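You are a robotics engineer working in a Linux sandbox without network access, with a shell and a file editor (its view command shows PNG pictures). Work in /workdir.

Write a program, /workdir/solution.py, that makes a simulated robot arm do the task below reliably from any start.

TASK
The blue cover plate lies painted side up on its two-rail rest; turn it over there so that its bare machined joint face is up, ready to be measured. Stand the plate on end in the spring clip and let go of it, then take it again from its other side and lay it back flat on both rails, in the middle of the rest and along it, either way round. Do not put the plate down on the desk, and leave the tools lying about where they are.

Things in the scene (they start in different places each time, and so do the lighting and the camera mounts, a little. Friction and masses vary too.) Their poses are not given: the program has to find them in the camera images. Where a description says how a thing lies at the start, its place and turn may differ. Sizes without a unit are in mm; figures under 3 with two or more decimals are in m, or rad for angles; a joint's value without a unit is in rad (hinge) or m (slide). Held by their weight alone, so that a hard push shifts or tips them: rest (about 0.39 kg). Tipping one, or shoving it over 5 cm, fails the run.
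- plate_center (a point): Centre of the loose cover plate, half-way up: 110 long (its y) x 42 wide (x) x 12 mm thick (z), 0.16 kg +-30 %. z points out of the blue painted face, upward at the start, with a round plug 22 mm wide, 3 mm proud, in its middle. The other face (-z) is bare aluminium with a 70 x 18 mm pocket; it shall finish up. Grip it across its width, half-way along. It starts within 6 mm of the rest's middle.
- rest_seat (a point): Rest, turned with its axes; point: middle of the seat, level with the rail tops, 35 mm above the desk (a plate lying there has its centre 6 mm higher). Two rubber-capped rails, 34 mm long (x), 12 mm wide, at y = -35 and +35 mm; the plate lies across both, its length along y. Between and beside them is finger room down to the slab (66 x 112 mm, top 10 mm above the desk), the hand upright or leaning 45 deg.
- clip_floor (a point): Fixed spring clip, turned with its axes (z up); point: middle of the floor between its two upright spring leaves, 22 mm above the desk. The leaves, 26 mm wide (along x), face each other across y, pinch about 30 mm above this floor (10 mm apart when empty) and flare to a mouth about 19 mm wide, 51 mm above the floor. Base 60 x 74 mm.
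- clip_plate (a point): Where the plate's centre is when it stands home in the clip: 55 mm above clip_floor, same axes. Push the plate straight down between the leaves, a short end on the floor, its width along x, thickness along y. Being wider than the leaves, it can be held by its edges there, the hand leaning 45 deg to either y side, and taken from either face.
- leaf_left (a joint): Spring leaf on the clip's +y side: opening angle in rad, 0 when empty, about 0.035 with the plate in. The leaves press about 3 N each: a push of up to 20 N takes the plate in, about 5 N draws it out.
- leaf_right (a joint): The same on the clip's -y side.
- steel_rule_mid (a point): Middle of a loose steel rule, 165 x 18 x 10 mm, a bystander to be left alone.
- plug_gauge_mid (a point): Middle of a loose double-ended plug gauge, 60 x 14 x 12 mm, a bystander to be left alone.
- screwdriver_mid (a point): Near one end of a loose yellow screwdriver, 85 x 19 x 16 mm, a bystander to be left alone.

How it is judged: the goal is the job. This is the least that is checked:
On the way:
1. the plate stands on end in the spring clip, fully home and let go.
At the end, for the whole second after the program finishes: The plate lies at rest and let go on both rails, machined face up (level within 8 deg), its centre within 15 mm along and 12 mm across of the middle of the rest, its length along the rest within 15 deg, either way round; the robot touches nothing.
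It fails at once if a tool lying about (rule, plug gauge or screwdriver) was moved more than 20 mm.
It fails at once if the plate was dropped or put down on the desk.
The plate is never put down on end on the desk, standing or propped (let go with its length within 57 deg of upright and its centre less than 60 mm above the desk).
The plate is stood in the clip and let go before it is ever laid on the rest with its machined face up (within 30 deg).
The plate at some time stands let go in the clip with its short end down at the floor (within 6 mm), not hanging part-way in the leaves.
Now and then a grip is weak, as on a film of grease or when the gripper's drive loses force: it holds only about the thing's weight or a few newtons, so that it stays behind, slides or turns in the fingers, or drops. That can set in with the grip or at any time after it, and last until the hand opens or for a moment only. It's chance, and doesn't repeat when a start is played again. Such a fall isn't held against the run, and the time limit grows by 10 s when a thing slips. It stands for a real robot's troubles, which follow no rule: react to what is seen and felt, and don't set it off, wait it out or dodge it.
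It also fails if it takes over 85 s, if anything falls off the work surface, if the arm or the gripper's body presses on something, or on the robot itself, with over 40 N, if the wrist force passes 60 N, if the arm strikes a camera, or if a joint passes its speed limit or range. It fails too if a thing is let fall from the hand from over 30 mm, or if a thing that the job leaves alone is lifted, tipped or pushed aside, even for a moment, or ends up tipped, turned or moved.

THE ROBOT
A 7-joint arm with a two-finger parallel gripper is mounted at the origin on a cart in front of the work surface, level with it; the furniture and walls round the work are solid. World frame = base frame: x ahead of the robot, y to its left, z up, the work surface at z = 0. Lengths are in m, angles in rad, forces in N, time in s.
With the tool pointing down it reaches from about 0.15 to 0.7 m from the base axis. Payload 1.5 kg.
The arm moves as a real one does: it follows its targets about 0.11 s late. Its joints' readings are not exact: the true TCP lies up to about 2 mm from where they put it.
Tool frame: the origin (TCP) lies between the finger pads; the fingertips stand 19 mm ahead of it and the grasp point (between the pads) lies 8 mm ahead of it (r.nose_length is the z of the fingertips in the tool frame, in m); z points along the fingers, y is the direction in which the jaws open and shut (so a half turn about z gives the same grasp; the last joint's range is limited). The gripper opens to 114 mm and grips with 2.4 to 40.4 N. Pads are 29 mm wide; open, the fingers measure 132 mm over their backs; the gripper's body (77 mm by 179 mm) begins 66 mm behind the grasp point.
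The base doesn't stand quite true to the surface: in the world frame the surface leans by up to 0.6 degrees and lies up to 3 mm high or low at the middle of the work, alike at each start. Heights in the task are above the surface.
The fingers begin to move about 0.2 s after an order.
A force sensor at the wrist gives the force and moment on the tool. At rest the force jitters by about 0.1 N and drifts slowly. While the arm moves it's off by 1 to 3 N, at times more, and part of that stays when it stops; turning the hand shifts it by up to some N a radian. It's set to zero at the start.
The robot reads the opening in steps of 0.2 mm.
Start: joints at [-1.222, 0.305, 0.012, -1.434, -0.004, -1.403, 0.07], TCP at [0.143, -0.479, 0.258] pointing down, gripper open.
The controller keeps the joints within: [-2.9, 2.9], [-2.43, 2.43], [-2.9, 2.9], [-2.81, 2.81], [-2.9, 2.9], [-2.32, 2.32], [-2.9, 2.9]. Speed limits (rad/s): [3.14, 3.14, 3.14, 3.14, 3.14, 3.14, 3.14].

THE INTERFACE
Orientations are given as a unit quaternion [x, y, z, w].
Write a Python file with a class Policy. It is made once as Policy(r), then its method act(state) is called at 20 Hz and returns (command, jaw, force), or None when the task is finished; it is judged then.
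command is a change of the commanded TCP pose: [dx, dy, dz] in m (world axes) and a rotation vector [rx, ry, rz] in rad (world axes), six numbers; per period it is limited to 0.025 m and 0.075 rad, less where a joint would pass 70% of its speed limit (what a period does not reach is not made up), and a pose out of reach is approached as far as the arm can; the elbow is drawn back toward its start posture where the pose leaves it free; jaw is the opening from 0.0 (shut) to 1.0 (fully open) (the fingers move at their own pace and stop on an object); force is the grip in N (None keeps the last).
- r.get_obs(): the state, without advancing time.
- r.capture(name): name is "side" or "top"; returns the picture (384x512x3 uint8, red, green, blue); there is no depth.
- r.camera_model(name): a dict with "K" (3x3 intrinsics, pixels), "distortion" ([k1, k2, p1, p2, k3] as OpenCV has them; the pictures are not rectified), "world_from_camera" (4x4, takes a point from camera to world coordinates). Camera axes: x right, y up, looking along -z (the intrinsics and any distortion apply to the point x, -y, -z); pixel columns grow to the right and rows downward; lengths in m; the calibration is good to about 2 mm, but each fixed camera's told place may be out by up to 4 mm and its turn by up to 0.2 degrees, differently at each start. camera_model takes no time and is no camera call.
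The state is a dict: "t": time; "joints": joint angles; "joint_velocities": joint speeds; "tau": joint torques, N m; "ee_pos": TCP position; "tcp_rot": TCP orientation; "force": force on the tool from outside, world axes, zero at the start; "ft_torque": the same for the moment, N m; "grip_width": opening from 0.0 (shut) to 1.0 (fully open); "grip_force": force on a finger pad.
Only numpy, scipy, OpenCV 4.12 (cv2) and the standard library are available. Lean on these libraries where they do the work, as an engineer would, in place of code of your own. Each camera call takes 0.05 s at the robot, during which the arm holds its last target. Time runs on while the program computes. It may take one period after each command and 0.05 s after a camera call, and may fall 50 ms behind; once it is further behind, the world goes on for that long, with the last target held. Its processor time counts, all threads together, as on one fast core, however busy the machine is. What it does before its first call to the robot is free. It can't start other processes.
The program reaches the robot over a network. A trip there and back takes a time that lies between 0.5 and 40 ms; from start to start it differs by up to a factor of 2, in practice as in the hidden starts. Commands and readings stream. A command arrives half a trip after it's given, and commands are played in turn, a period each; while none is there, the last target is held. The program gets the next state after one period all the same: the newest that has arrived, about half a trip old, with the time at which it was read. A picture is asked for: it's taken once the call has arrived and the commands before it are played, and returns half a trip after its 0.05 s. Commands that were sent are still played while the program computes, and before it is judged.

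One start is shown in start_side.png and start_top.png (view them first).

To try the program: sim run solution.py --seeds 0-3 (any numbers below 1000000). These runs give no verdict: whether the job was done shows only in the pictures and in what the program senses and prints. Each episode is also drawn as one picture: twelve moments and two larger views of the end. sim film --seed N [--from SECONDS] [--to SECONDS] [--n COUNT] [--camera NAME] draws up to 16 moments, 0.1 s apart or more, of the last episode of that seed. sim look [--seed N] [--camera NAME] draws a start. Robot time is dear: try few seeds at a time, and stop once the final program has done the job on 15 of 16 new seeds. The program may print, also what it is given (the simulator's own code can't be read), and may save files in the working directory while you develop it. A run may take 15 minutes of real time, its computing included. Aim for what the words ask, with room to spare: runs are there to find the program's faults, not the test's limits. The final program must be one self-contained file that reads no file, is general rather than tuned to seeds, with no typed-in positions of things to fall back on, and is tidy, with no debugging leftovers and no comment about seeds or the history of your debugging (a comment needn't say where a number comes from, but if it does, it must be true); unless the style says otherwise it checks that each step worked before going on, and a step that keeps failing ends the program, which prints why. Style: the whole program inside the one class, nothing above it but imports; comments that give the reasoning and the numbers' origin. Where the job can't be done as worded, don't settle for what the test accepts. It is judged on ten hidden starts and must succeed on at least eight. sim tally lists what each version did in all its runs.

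View /workdir/start_side.png

View /workdir/start_top.png

```bash
cd /workdir; ls -la; sim --help; sim run --help; sim look --help; sim film --help; nproc; python3 -c "import cv2,scipy,numpy;print(cv2.__version__,scipy.__version__,numpy.__version__)"
```

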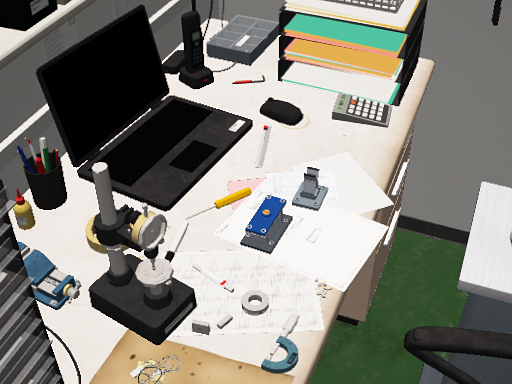

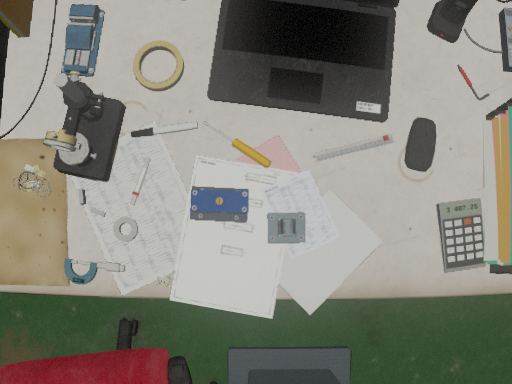

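```text
total 580
drwxr-xr-x  3 agent agent   4096 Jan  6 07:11 .
drwxr-xr-x 23 root  root    4096 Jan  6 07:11 ..
drwxr-xr-x  2 agent agent   4096 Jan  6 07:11 pics
-rw-r--r--  1 agent agent 285155 Jan  1  1970 start_side.png
-rw-r--r--  1 agent agent 292135 Jan  1  1970 start_top.png
usage: sim [-h] {run,look,film,tally} ...

positional arguments:
  {run,look,film,tally}

options:
  -h, --help            show this help message and exit
usage: sim run [-h] [--seeds SEEDS] [--film] program

positional arguments:
  program

options:
  -h, --help     show this help message and exit
  --seeds SEEDS
  --film
usage: sim look [-h] [--seed SEED] [--camera CAMERA]

options:
  -h, --help       show this help message and exit
  --seed SEED
  --camera CAMERA
usage: sim film [-h] [--seed SEED] [--from START] [--to STOP] [--n N]
                [--camera CAMERA]

options:
  -h, --help       show this help message and exit
  --seed SEED
  --from START
  --to STOP
  --n N
  --camera CAMERA
4
4.12.0 1.16.1 2.3.5
```

```bash
cd /workdir; mkdir -p data; cat > grab.py <<'E'
import numpy as np, cv2, pickle, time, os
class Policy:
    def __init__(s,r):
        s.r=r
        d={}
        for n in ("top","side"):
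            d[n]=r.capture(n); d[n+"_m"]=r.camera_model(n)
        d['obs']=r.get_obs()
        k=len([f for f in os.listdir('data') if f.startswith('s')])
        pickle.dump(d,open('data/s%03d.pkl'%k,'wb'))
        if k==0:
            print(d['top_m'],d['side_m'],d['obs'],r.nose_length,[a for a in dir(r)])
    def act(s,st): return None
E
time sim run grab.py --seeds 0; ls data pics; sim look --seed 1; sim look --seed 1 --camera foo
```

```text
seed 0: ran (1.48 s)
  peaks (forces smoothed over 0.04 s; joint_speed as a share of its limit): {'wrist_N': 0.35, 'joint_speed': 0.01}
  printed:
    {'K': array([[713.58187141,   0.        , 255.20207845],
           [  0.        , 713.58187141, 187.19877786],
           [  0.        ,   0.        ,   1.        ]]), 'distortion': array([-0.41534279,  0.        ,  0.        ,  0.        ,  0.        ]), 'world_from_camera': array([[ 4.10358181e-03,  9.95832148e-01, -9.11125363e-02,
             4.44879412e-01],
           [-9.99990491e-01,  4.22099802e-03,  1.09603718e-03,
             1.39331131e-01],
           [ 1.47605490e-03,  9.11071722e-02,  9.95839999e-01,
             1.38461403e+00],
           [ 0.00000000e+00,  0.00000000e+00,  0.00000000e+00,
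             1.00000000e+00]])} {'K': array([[676.78373151,   0.        , 269.32196523],
           [  0.        , 676.78373151, 178.29376537],
           [  0.        ,   0.        ,   1.        ]]), 'distortion': array([-0.1825478,  0.       ,  0.       ,  0.       ,  0.       ]), 'world_from_camera': array([[-0.93664061,  0.21612535, -0.27567044,  0.17927515],
           [-0.35026812, -0.58700927,  0.72988517,  1.07921358],
           [-0.00407442,  0.78019866,  0.62551854,  0.90909441],
           [ 0.        ,  0.        ,  0.        ,  1.        ]])} {'t': 0.1667, 'joints': array([-1.22445152e+00,  3.04854579e-01,  1.43873946e-02, -1.43384644e+00,
           -4.52496193e-04, -1.40007660e+00,  6.84896629e-02]), 'joint_velocities': array([ 0.00205581, -0.00298781,  0.00453653, -0.00098374,  0.03604122,
            0.00471393,  0.00745955]), 'tau': array([ 7.46372774e-02, -1.99318915e+01, -5.59888559e-01,  1.05863348e+01,
           -4.62379777e-01,  1.62780515e-02,  2.73690564e-02]), 'ee_pos': array([ 0.14463224, -0.47955747,  0.25735496]), 'tcp_rot': array([ 0.80234807, -0.59685157,  0.0022433 , -0.00085995]), 'force': array([-0.15633517,  0.10047751,  0.30476788]), 'ft_torque': array([-0.00329161,  0.01931541,  0.00442447]), 'grip_force': 0.0, 'grip_width': 1.0003063725490198} 0.019 ['PlanningError', '__class__', '__delattr__', '__dict__', '__dir__', '__doc__', '__eq__', '__format__', '__ge__', '__getattribute__', '__getstate__', '__gt__', '__hash__', '__init__', '__init_subclass__', '__le__', '__lt__', '__module__', '__ne__', '__new__', '__reduce__', '__reduce_ex__', '__repr__', '__setattr__', '__sizeof__', '__str__', '__subclasshook__', '__weakref__', 'camera_model', 'capture', 'get_obs', 'nose_length']
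1 run
data:
s000.pkl

pics:
picture: /workdir/pics/look_1.png

real	0m4.197s
user	0m0.030s
sys	0m0.000s
refused: cameras: side, top
```

```bash
cd /workdir; sim run grab.py --seeds 1-11 | tail -5; ls data pics; cat > v.py <<'E'
import pickle,cv2,numpy as np,glob
fs=sorted(glob.glob('data/s*.pkl'))
D=[pickle.load(open(f,'rb')) for f in fs]
for n in('top','side'):
    ims=[d[n][...,::-1] for d in D[:12]]
    cv2.imwrite(f'pics/all_{n}.png',np.vstack([np.hstack(ims[i*3:i*3+3]) for i in range(4)]))
    for d in D: m=d[n+'_m']; print(n,m['K'][0,0].round(),m['distortion'][:2].round(2),m['world_from_camera'][:3,3].round(3))
E
python3 v.py
```

View /workdir/pics/all_top.png

View /workdir/pics/all_side.png

```text
seed 10: ran (1.48 s)
  peaks (forces smoothed over 0.04 s; joint_speed as a share of its limit): {'wrist_N': 0.35, 'joint_speed': 0.01}
seed 11: ran (1.48 s)
  peaks (forces smoothed over 0.04 s; joint_speed as a share of its limit): {'wrist_N': 0.35, 'joint_speed': 0.01}
11 run
data:
s000.pkl
s001.pkl
s002.pkl
s003.pkl
s004.pkl
s005.pkl
s006.pkl
s007.pkl
s008.pkl
s009.pkl
s010.pkl
s011.pkl

pics:
look_1.png
top 714.0 [-0.42  0.  ] [0.445 0.139 1.385]
top 714.0 [-0.42  0.  ] [0.447 0.128 1.382]
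top 714.0 [-0.42  0.  ] [0.432 0.121 1.408]
top 714.0 [-0.42  0.  ] [0.447 0.121 1.404]
top 714.0 [-0.42  0.  ] [0.449 0.127 1.379]
top 714.0 [-0.42  0.  ] [0.422 0.127 1.41 ]
top 714.0 [-0.42  0.  ] [0.448 0.139 1.377]
top 714.0 [-0.42  0.  ] [0.43  0.109 1.406]
top 714.0 [-0.42  0.  ] [0.422 0.135 1.399]
top 714.0 [-0.42  0.  ] [0.417 0.121 1.407]
top 714.0 [-0.42  0.  ] [0.435 0.124 1.412]
top 714.0 [-0.42  0.  ] [0.425 0.125 1.379]
side 677.0 [-0.18  0.  ] [0.179 1.079 0.909]
side 677.0 [-0.18  0.  ] [0.197 1.084 0.932]
side 677.0 [-0.18  0.  ] [0.201 1.078 0.927]
side 677.0 [-0.18  0.  ] [0.179 1.075 0.923]
side 677.0 [-0.18  0.  ] [0.187 1.086 0.933]
side 677.0 [-0.18  0.  ] [0.21  1.075 0.916]
side 677.0 [-0.18  0.  ] [0.181 1.059 0.901]
side 677.0 [-0.18  0.  ] [0.183 1.071 0.933]
side 677.0 [-0.18  0.  ] [0.208 1.089 0.924]
side 677.0 [-0.18  0.  ] [0.197 1.059 0.917]
side 677.0 [-0.18  0.  ] [0.194 1.098 0.907]
side 677.0 [-0.18  0.  ] [0.184 1.077 0.912]
```

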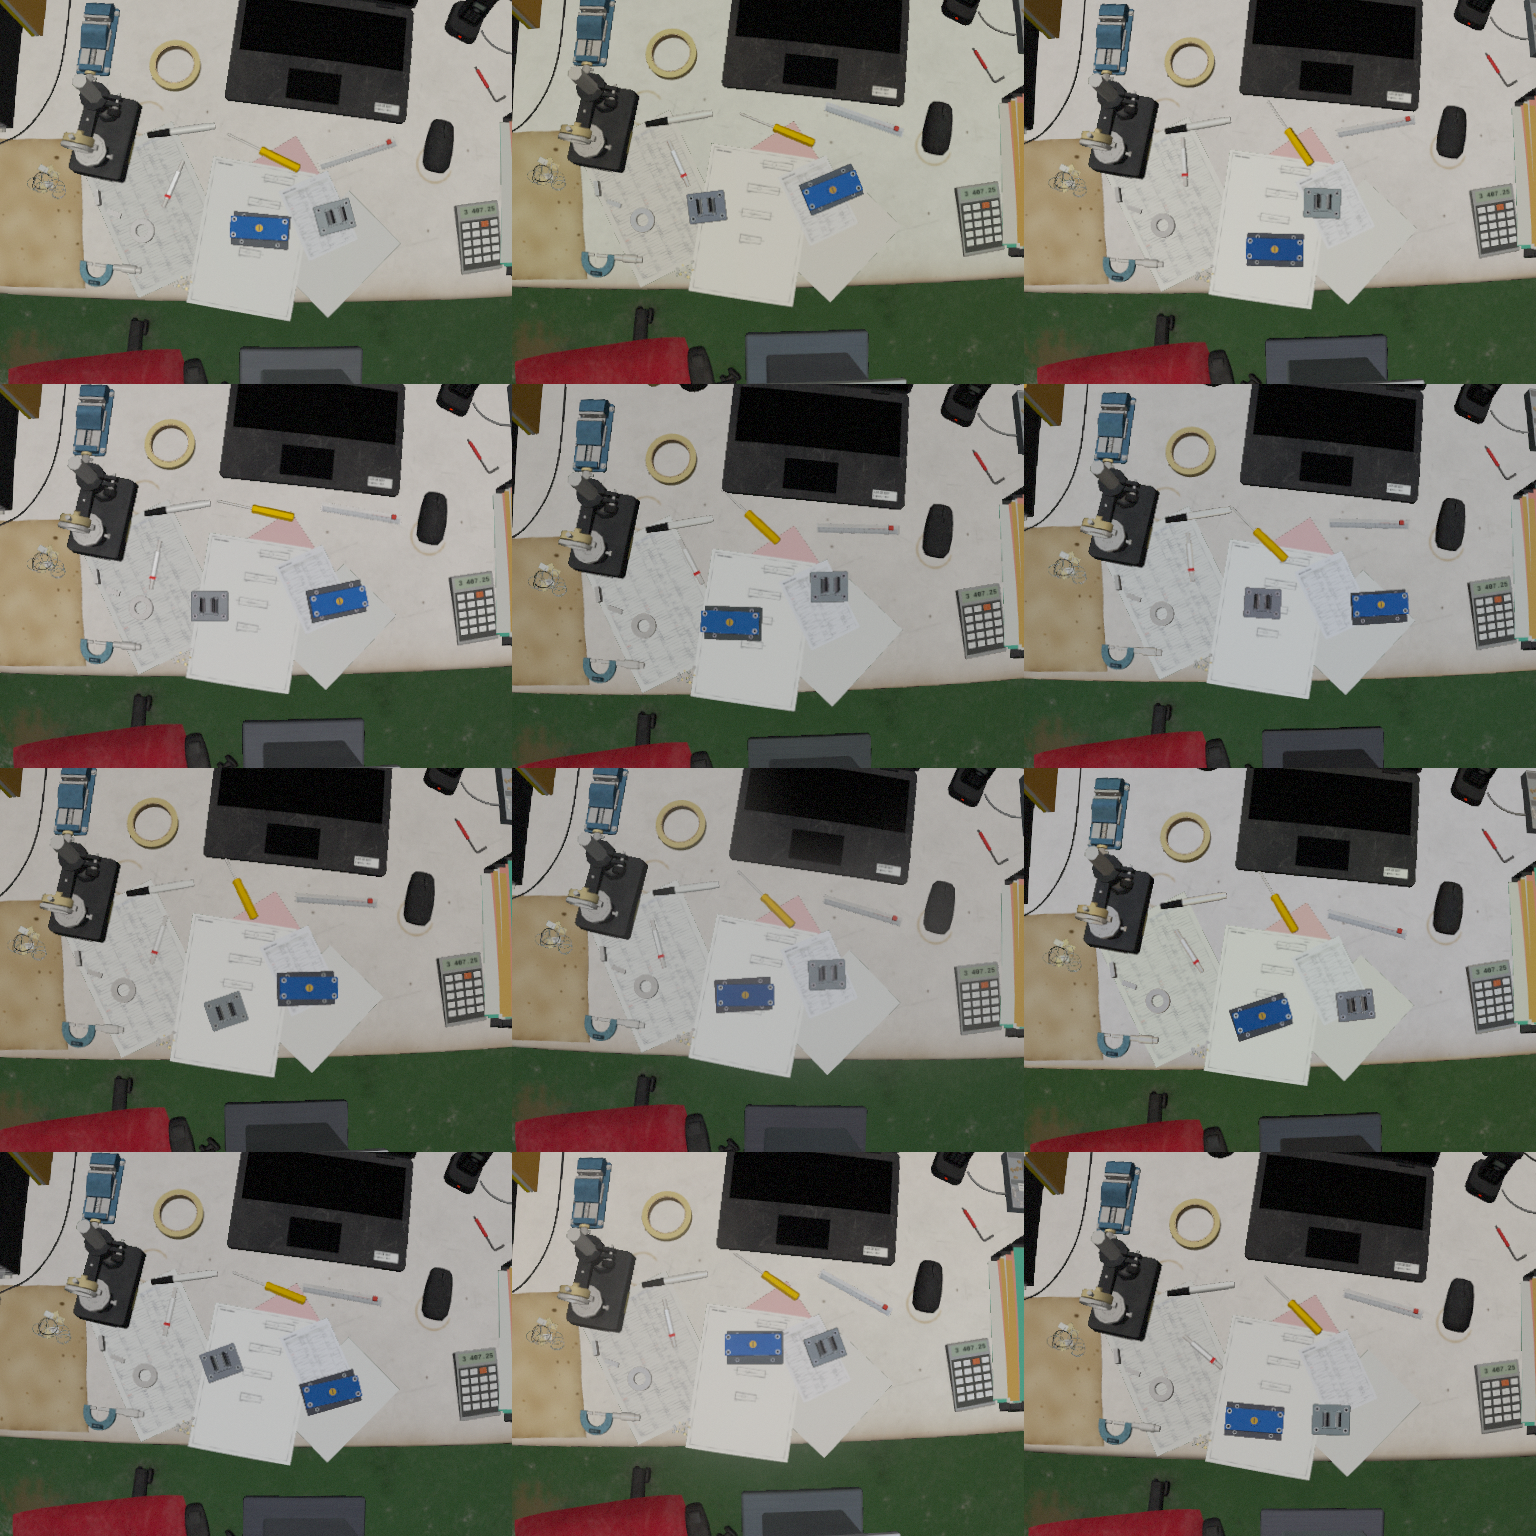

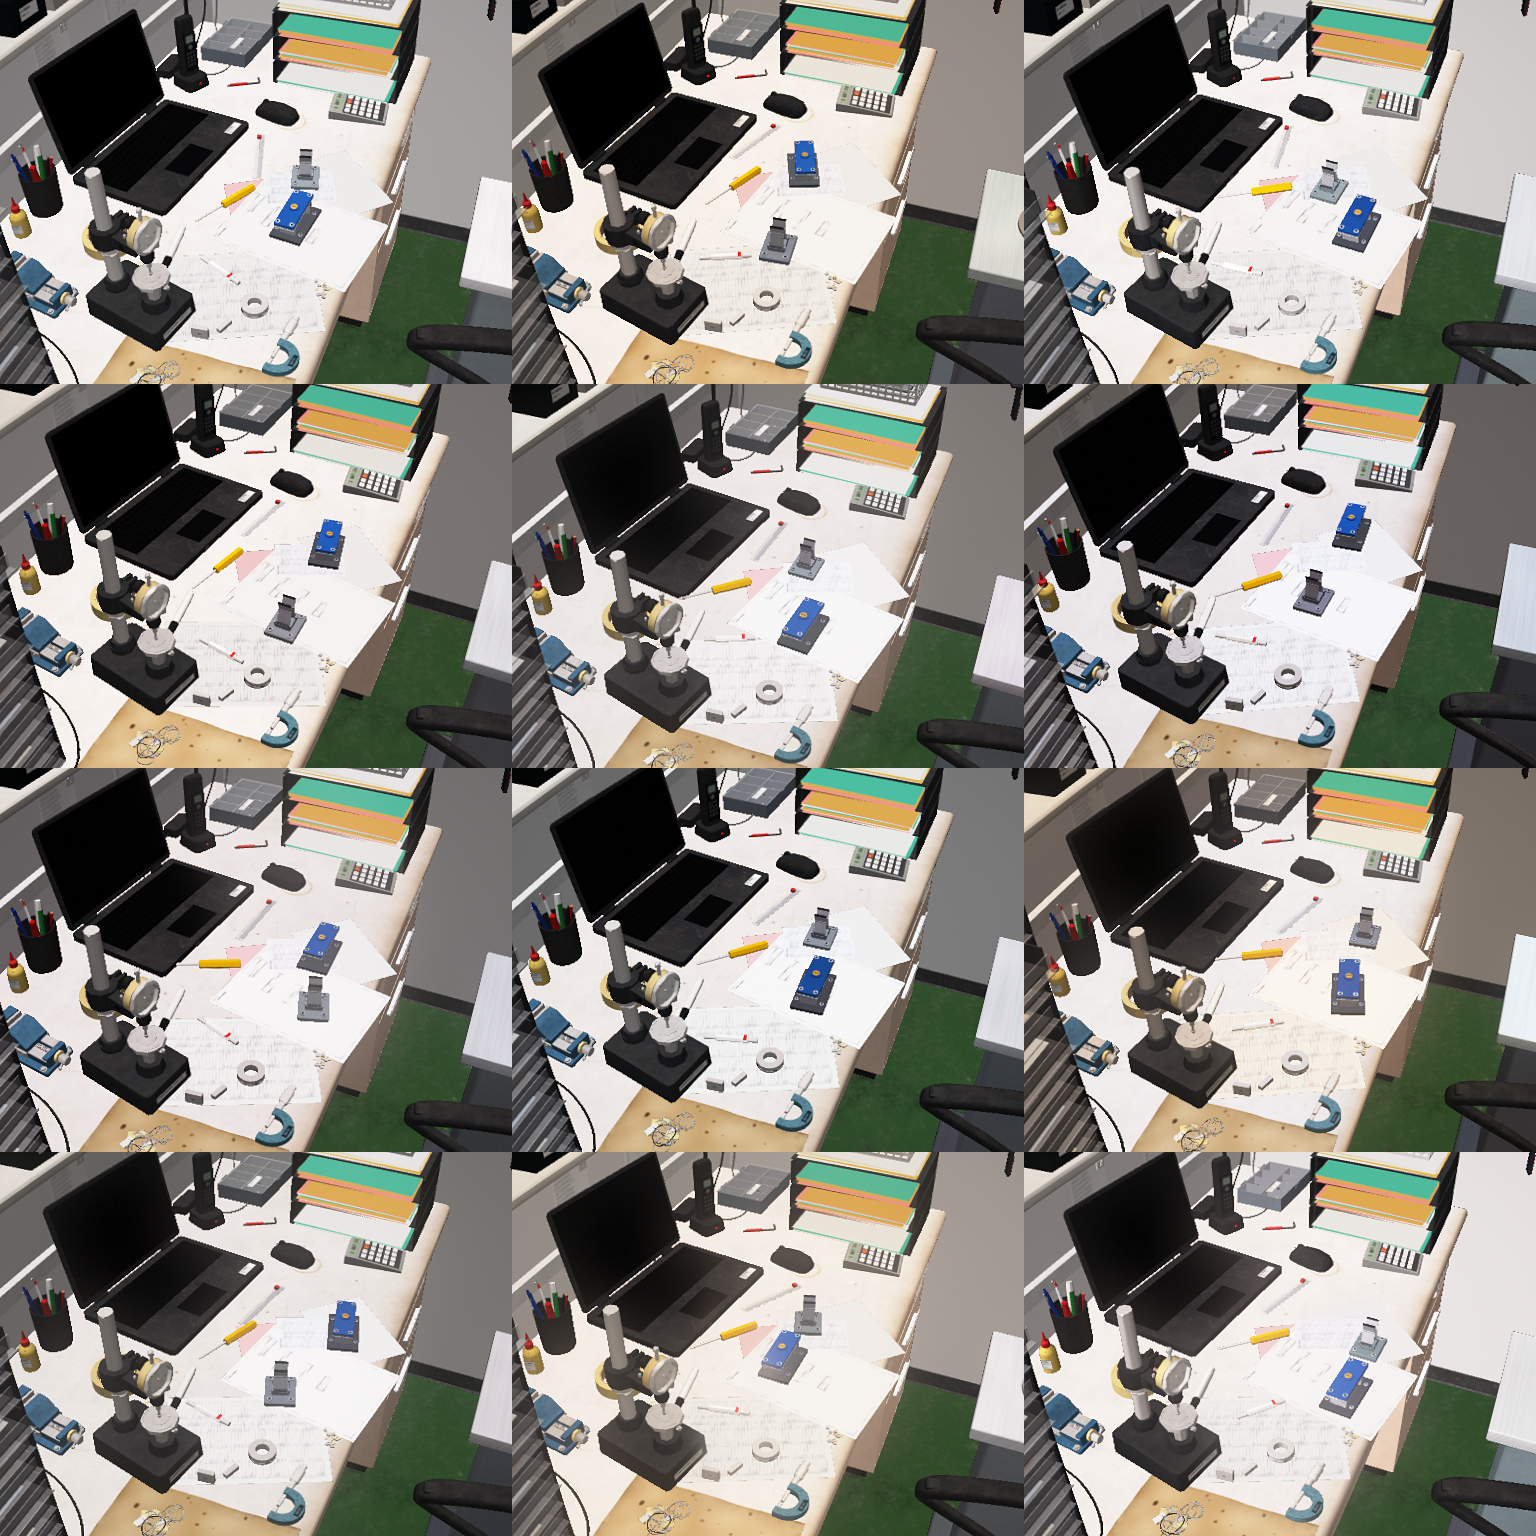

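```bash
cd /workdir; cat > lib.py <<'E'
import pickle,cv2,numpy as np,glob
def load(): return [pickle.load(open(f,'rb')) for f in sorted(glob.glob('data/s*.pkl'))]
def proj(m,P):
    T=np.linalg.inv(m['world_from_camera']); c=P@T[:3,:3].T+T[:3,3]
    x=c[...,0]/-c[...,2]; y=c[...,1]/c[...,2]
    f=1+m['distortion'][0]*(x*x+y*y); K=m['K']
    return np.stack([K[0,0]*x*f+K[0,2],K[1,1]*y*f+K[1,2]],-1)
def ortho(im,m,z,x0,x1,y0,y1,s):
    X,Y=np.meshgrid(np.arange(x1,x0,-s),np.arange(y1,y0,-s),indexing='ij')
    uv=proj(m,np.stack([X,Y,X*0+z],-1)).astype(np.float32)
    return cv2.remap(im,uv[...,0],uv[...,1],cv2.INTER_CUBIC)
E
cat > v.py <<'E'
from lib import *
D=load()
ims=[ortho(d['top'],d['top_m'],0.01,0.3,0.62,-0.2,0.3,0.0007)[...,::-1] for d in D[:6]]
cv2.imwrite('pics/o.png',np.vstack([np.hstack(ims[i*2:i*2+2]) for i in range(3)]))
ims=[cv2.resize(d['side'][125:275,240:380,::-1],None,fx=4,fy=4,interpolation=cv2.INTER_CUBIC) for d in D[:6]]
cv2.imwrite('pics/o2.png',np.vstack([np.hstack(ims[i*3:i*3+3]) for i in range(2)]))
E
python3 v.py
```

View /workdir/pics/o.png

View /workdir/pics/o2.png

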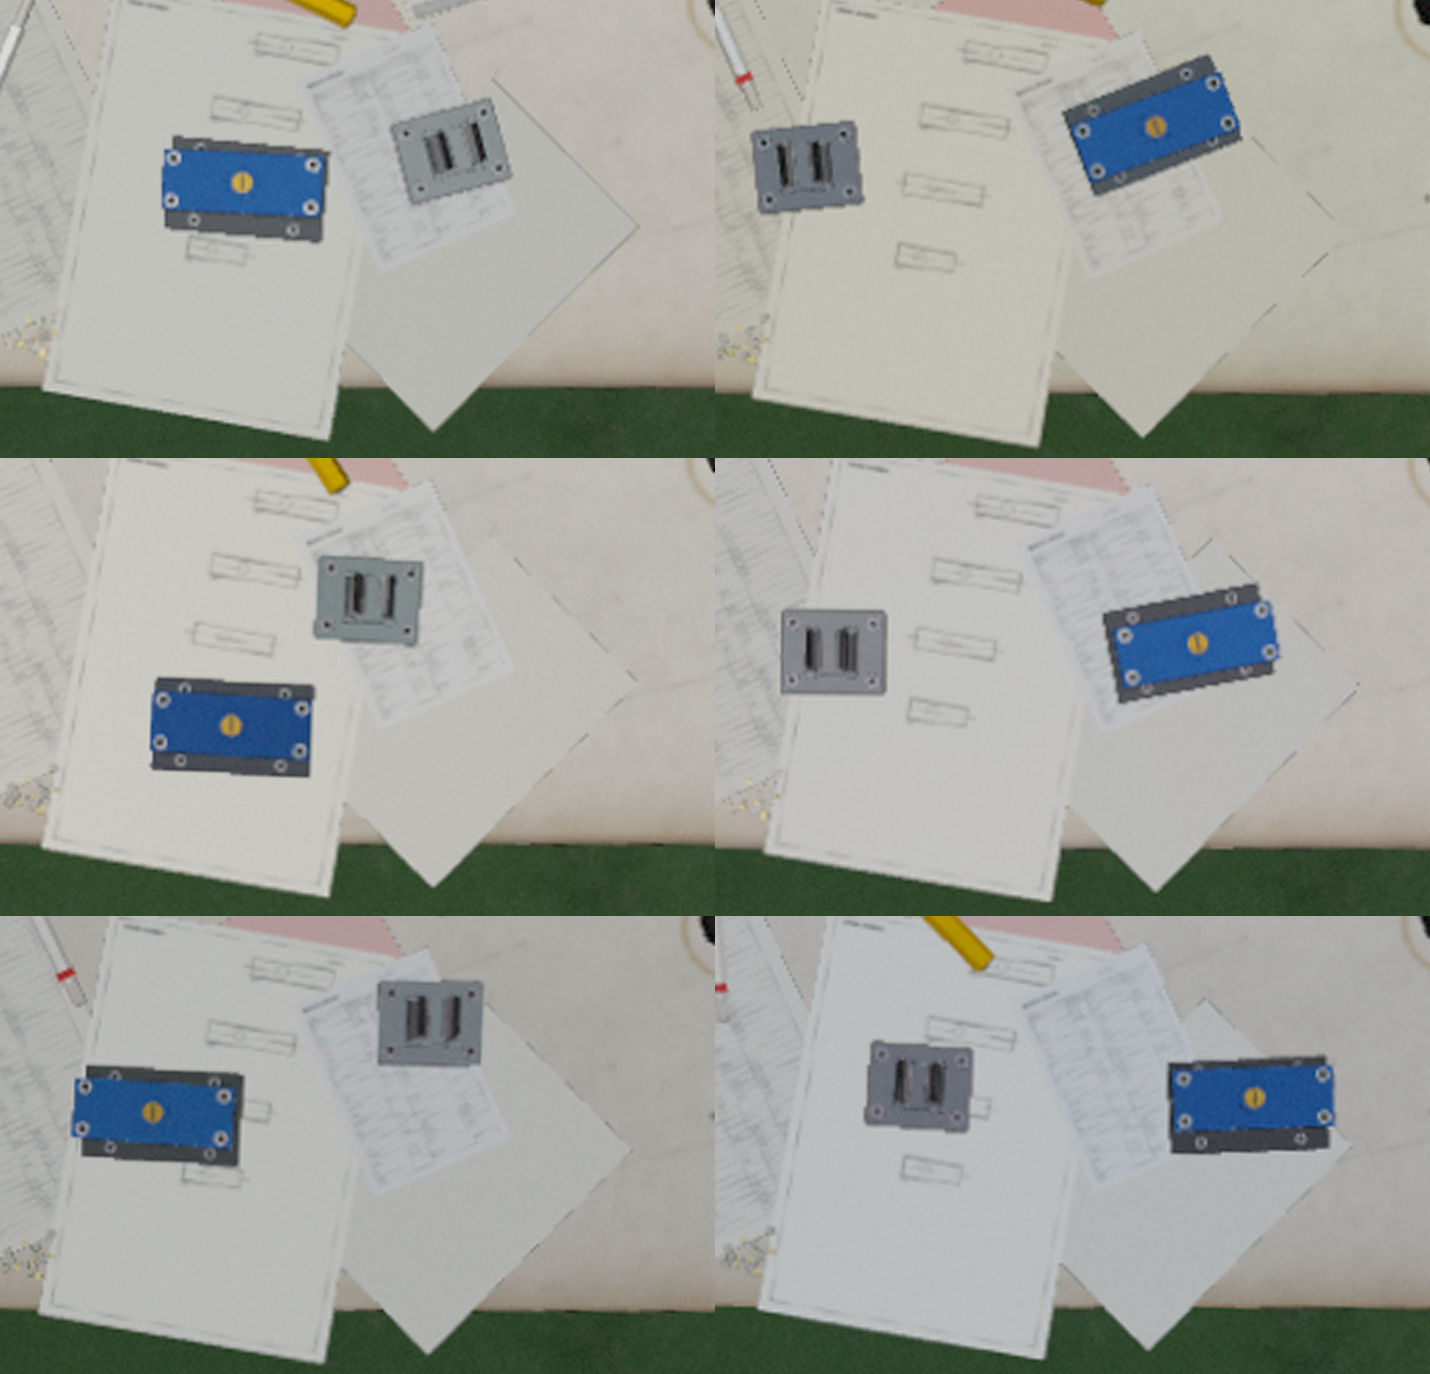

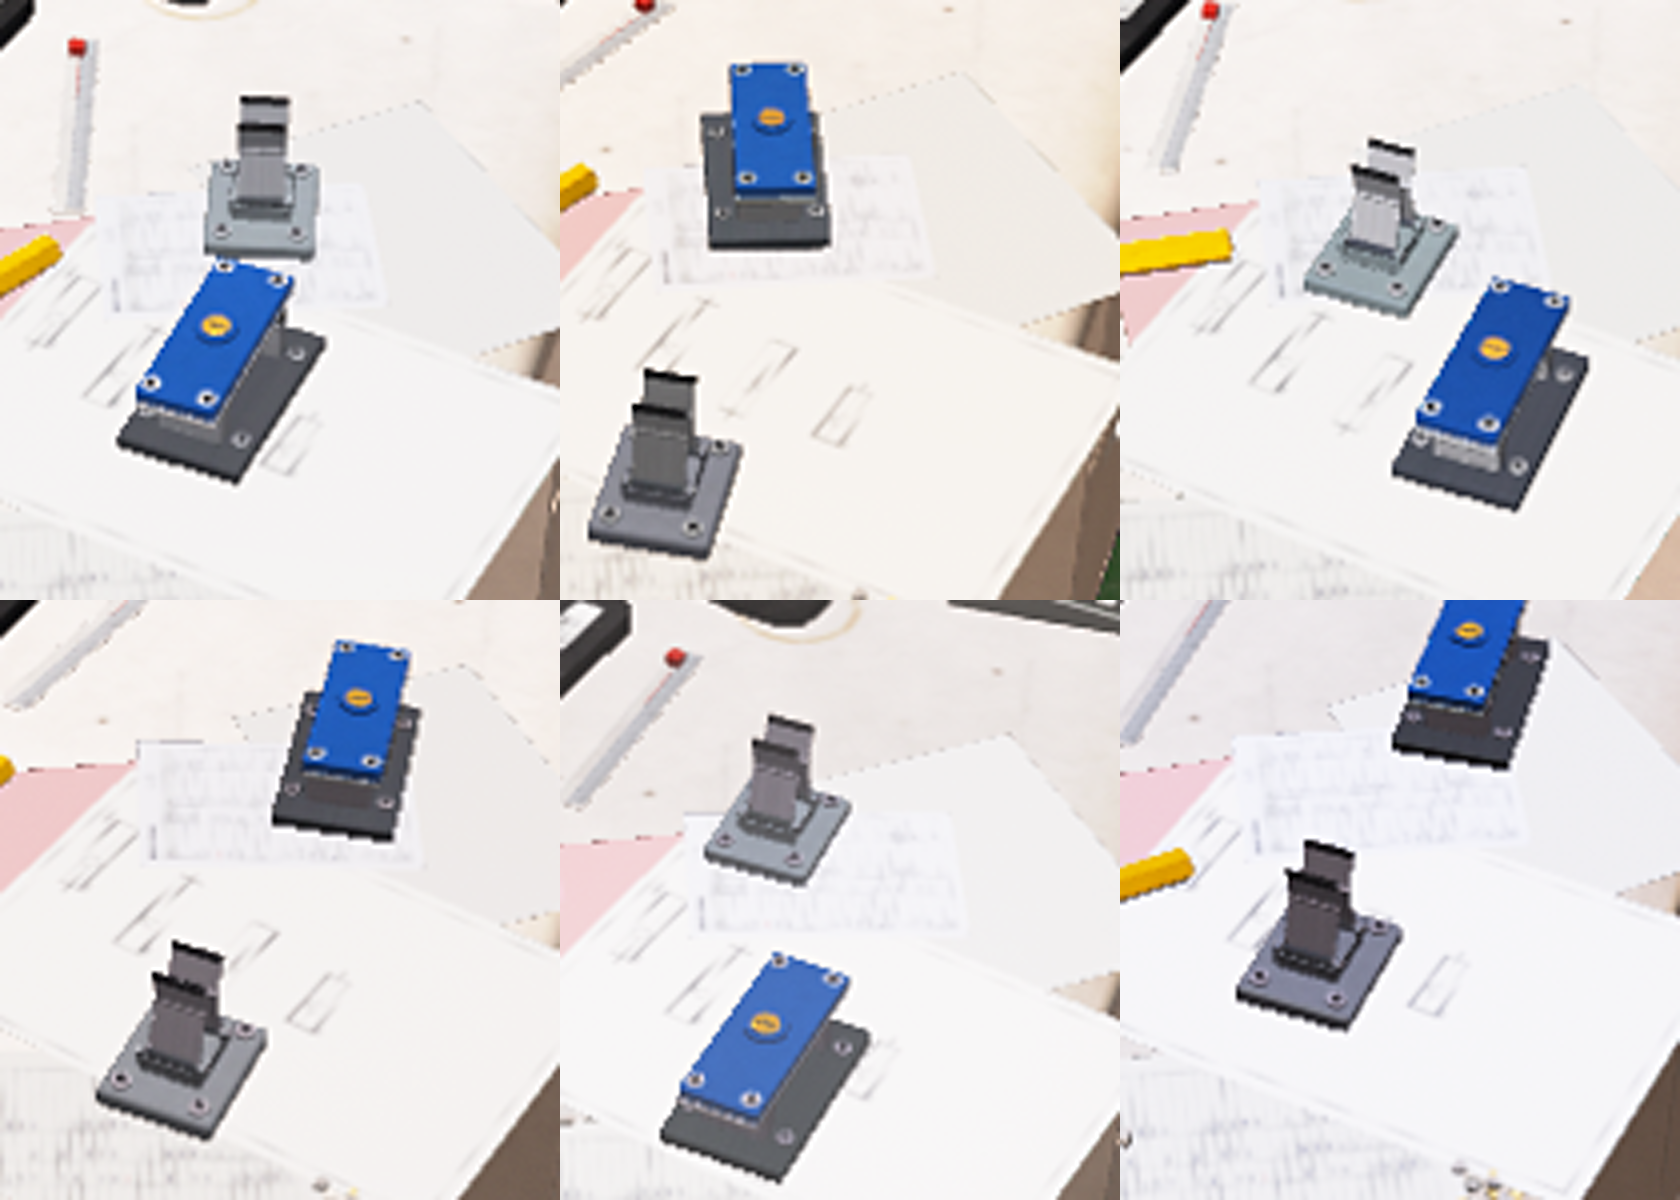

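```bash
cd /workdir; cat > v.py <<'E'
from lib import *
D=load()
S=0.001
def coarse(d):
    out={}
    o=ortho(d['top'],d['top_m'],0.047,0.25,0.75,-0.35,0.45,S).astype(np.float32)
    b=(o[...,2]-o[...,0])/(o.sum(-1)+30)
    def rects(mask):
        for c in cv2.findContours(mask.astype(np.uint8),cv2.RETR_EXTERNAL,cv2.CHAIN_APPROX_SIMPLE)[0]:
            (u,v),(w,h),a=cv2.minAreaRect(c)
            if w<h: w,h,a=h,w,a-90
            if h>20: yield np.round([0.75-v*S,0.45-u*S,w,h,(-a+90)%180-90,cv2.contourArea(c)/w/h],3)
    print('plate',[list(map(float,r)) for r in rects(b>0.1) if r[2]>90], np.percentile(b,99.5))
    o=ortho(d['top'],d['top_m'],0.008,0.25,0.75,-0.35,0.45,S).astype(np.float32).mean(-1)
    bg=cv2.morphologyEx(cv2.GaussianBlur(o,(0,0),2),cv2.MORPH_CLOSE,np.ones((95,95),np.uint8))
    m=cv2.morphologyEx((o<0.83*bg).astype(np.uint8),cv2.MORPH_OPEN,cv2.getStructuringElement(cv2.MORPH_ELLIPSE,(5,5)))
    for r in rects(m):
        if 60<r[2]<130 and 50<r[3]<80: print('   ',r)
np.set_printoptions(suppress=True)
for d in D: coarse(d)
E
python3 v.py
```

```text
plate [[0.491, 0.13, 110.058, 43.466, -3.013, 0.938]] 0.35135135
    [  0.488   0.13  117.414  67.364  -5.711   0.914]
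    [ 0.514 -0.016 75.407 60.11  15.35   0.939]
    [  0.657  -0.231 111.768  63.378  74.476   0.85 ]
plate [[0.529, -0.004, 110.133, 43.901, 20.323, 0.952]] 0.37123746
    [ 0.503  0.236 75.216 61.084  6.009  0.94 ]
    [  0.533  -0.007 115.828  66.611  21.675   0.947]
    [  0.652  -0.225 110.851  62.91   77.471   0.854]
plate [[0.433, 0.138, 109.165, 44.321, -3.18, 0.929]] 0.36363637
    [  0.432   0.138 114.308  67.383  -3.24    0.949]
    [ 0.521  0.042 75.308 61.7   -4.086  0.924]
    [  0.658  -0.23  111.632  62.483  75.069   0.86 ]
plate [[0.489, -0.032, 110.696, 43.984, 10.62, 0.928]] 0.365625
    [ 0.485  0.217 74.607 60.085 -0.881  0.958]
    [  0.491  -0.034 119.365  66.724  11.201   0.932]
    [  0.655  -0.235 111.324  62.574  75.964   0.859]
plate [[0.482, 0.191, 110.575, 44.244, -4.086, 0.914]] 0.3705036
    [  0.481   0.19  120.432  67.463  -3.972   0.918]
    [ 0.546 -0.001 74.    61.     0.     0.946]
    [  0.65   -0.227 110.772  62.622  74.745   0.86 ]
plate [[0.491, -0.071, 110.877, 44.68, 2.231, 0.954]] 0.39051095
    [  0.488  -0.075 118.465  67.386   2.291   0.934]
    [ 0.501  0.157 75.233 60.931 -3.814  0.931]
    [  0.653  -0.231 111.679  63.376  72.897   0.845]
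plate [[0.479, 0.002, 110.673, 44.538, -1.042, 0.952]] 0.36567163
    [ 0.438  0.158 74.946 59.767 18.435  0.944]
    [  0.479   0.    119.562  67.25    0.868   0.935]
    [  0.654  -0.231 111.566  62.817  75.964   0.859]
plate [[0.469, 0.158, 109.211, 41.596, 1.975, 0.89]] 0.18481848
    [ 0.278  0.349 60.056 50.787 82.569  0.678]
    [  0.47    0.161 117.99   67.658   4.97    0.931]
    [ 0.514 -0.    75.273 60.906  3.18   0.929]
    [  0.655  -0.231 111.566  62.332  75.964   0.857]
plate [[0.447, 0.151, 110.241, 44.33, 14.775, 0.932]] 0.39245284
    [  0.446   0.152 117.16   67.294  16.966   0.937]
    [ 0.463 -0.033 75.869 60.568  5.194  0.937]
    [  0.654  -0.234 112.089  63.057  74.476   0.857]
plate [[0.458, -0.007, 110.992, 44.436, 13.191, 0.946]] 0.38490567
    [ 0.279  0.356 60.399 51.941 84.289  0.647]
    [  0.458  -0.01  118.235  67.088  16.314   0.938]
    [ 0.514  0.208 74.638 60.78  20.323  0.949]
    [  0.658  -0.231 111.704  63.093  74.358   0.855]
plate [[0.542, 0.132, 108.926, 42.58, -0.881, 0.925]] 0.24791086
    [  0.539   0.13  116.819  67.194  -1.569   0.958]
    [ 0.536 -0.01  74.946 61.032 18.435  0.937]
    [  0.654  -0.229 111.517  62.542  74.291   0.854]
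plate [[0.419, 0.173, 108.917, 43.817, -3.772, 0.913]] 0.36363637
    [ 0.421  0.027 74.794 60.565 -1.332  0.947]
    [  0.417   0.175 114.923  67.467  -5.001   0.937]
    [  0.648  -0.232 111.324  62.817  75.964   0.856]
```

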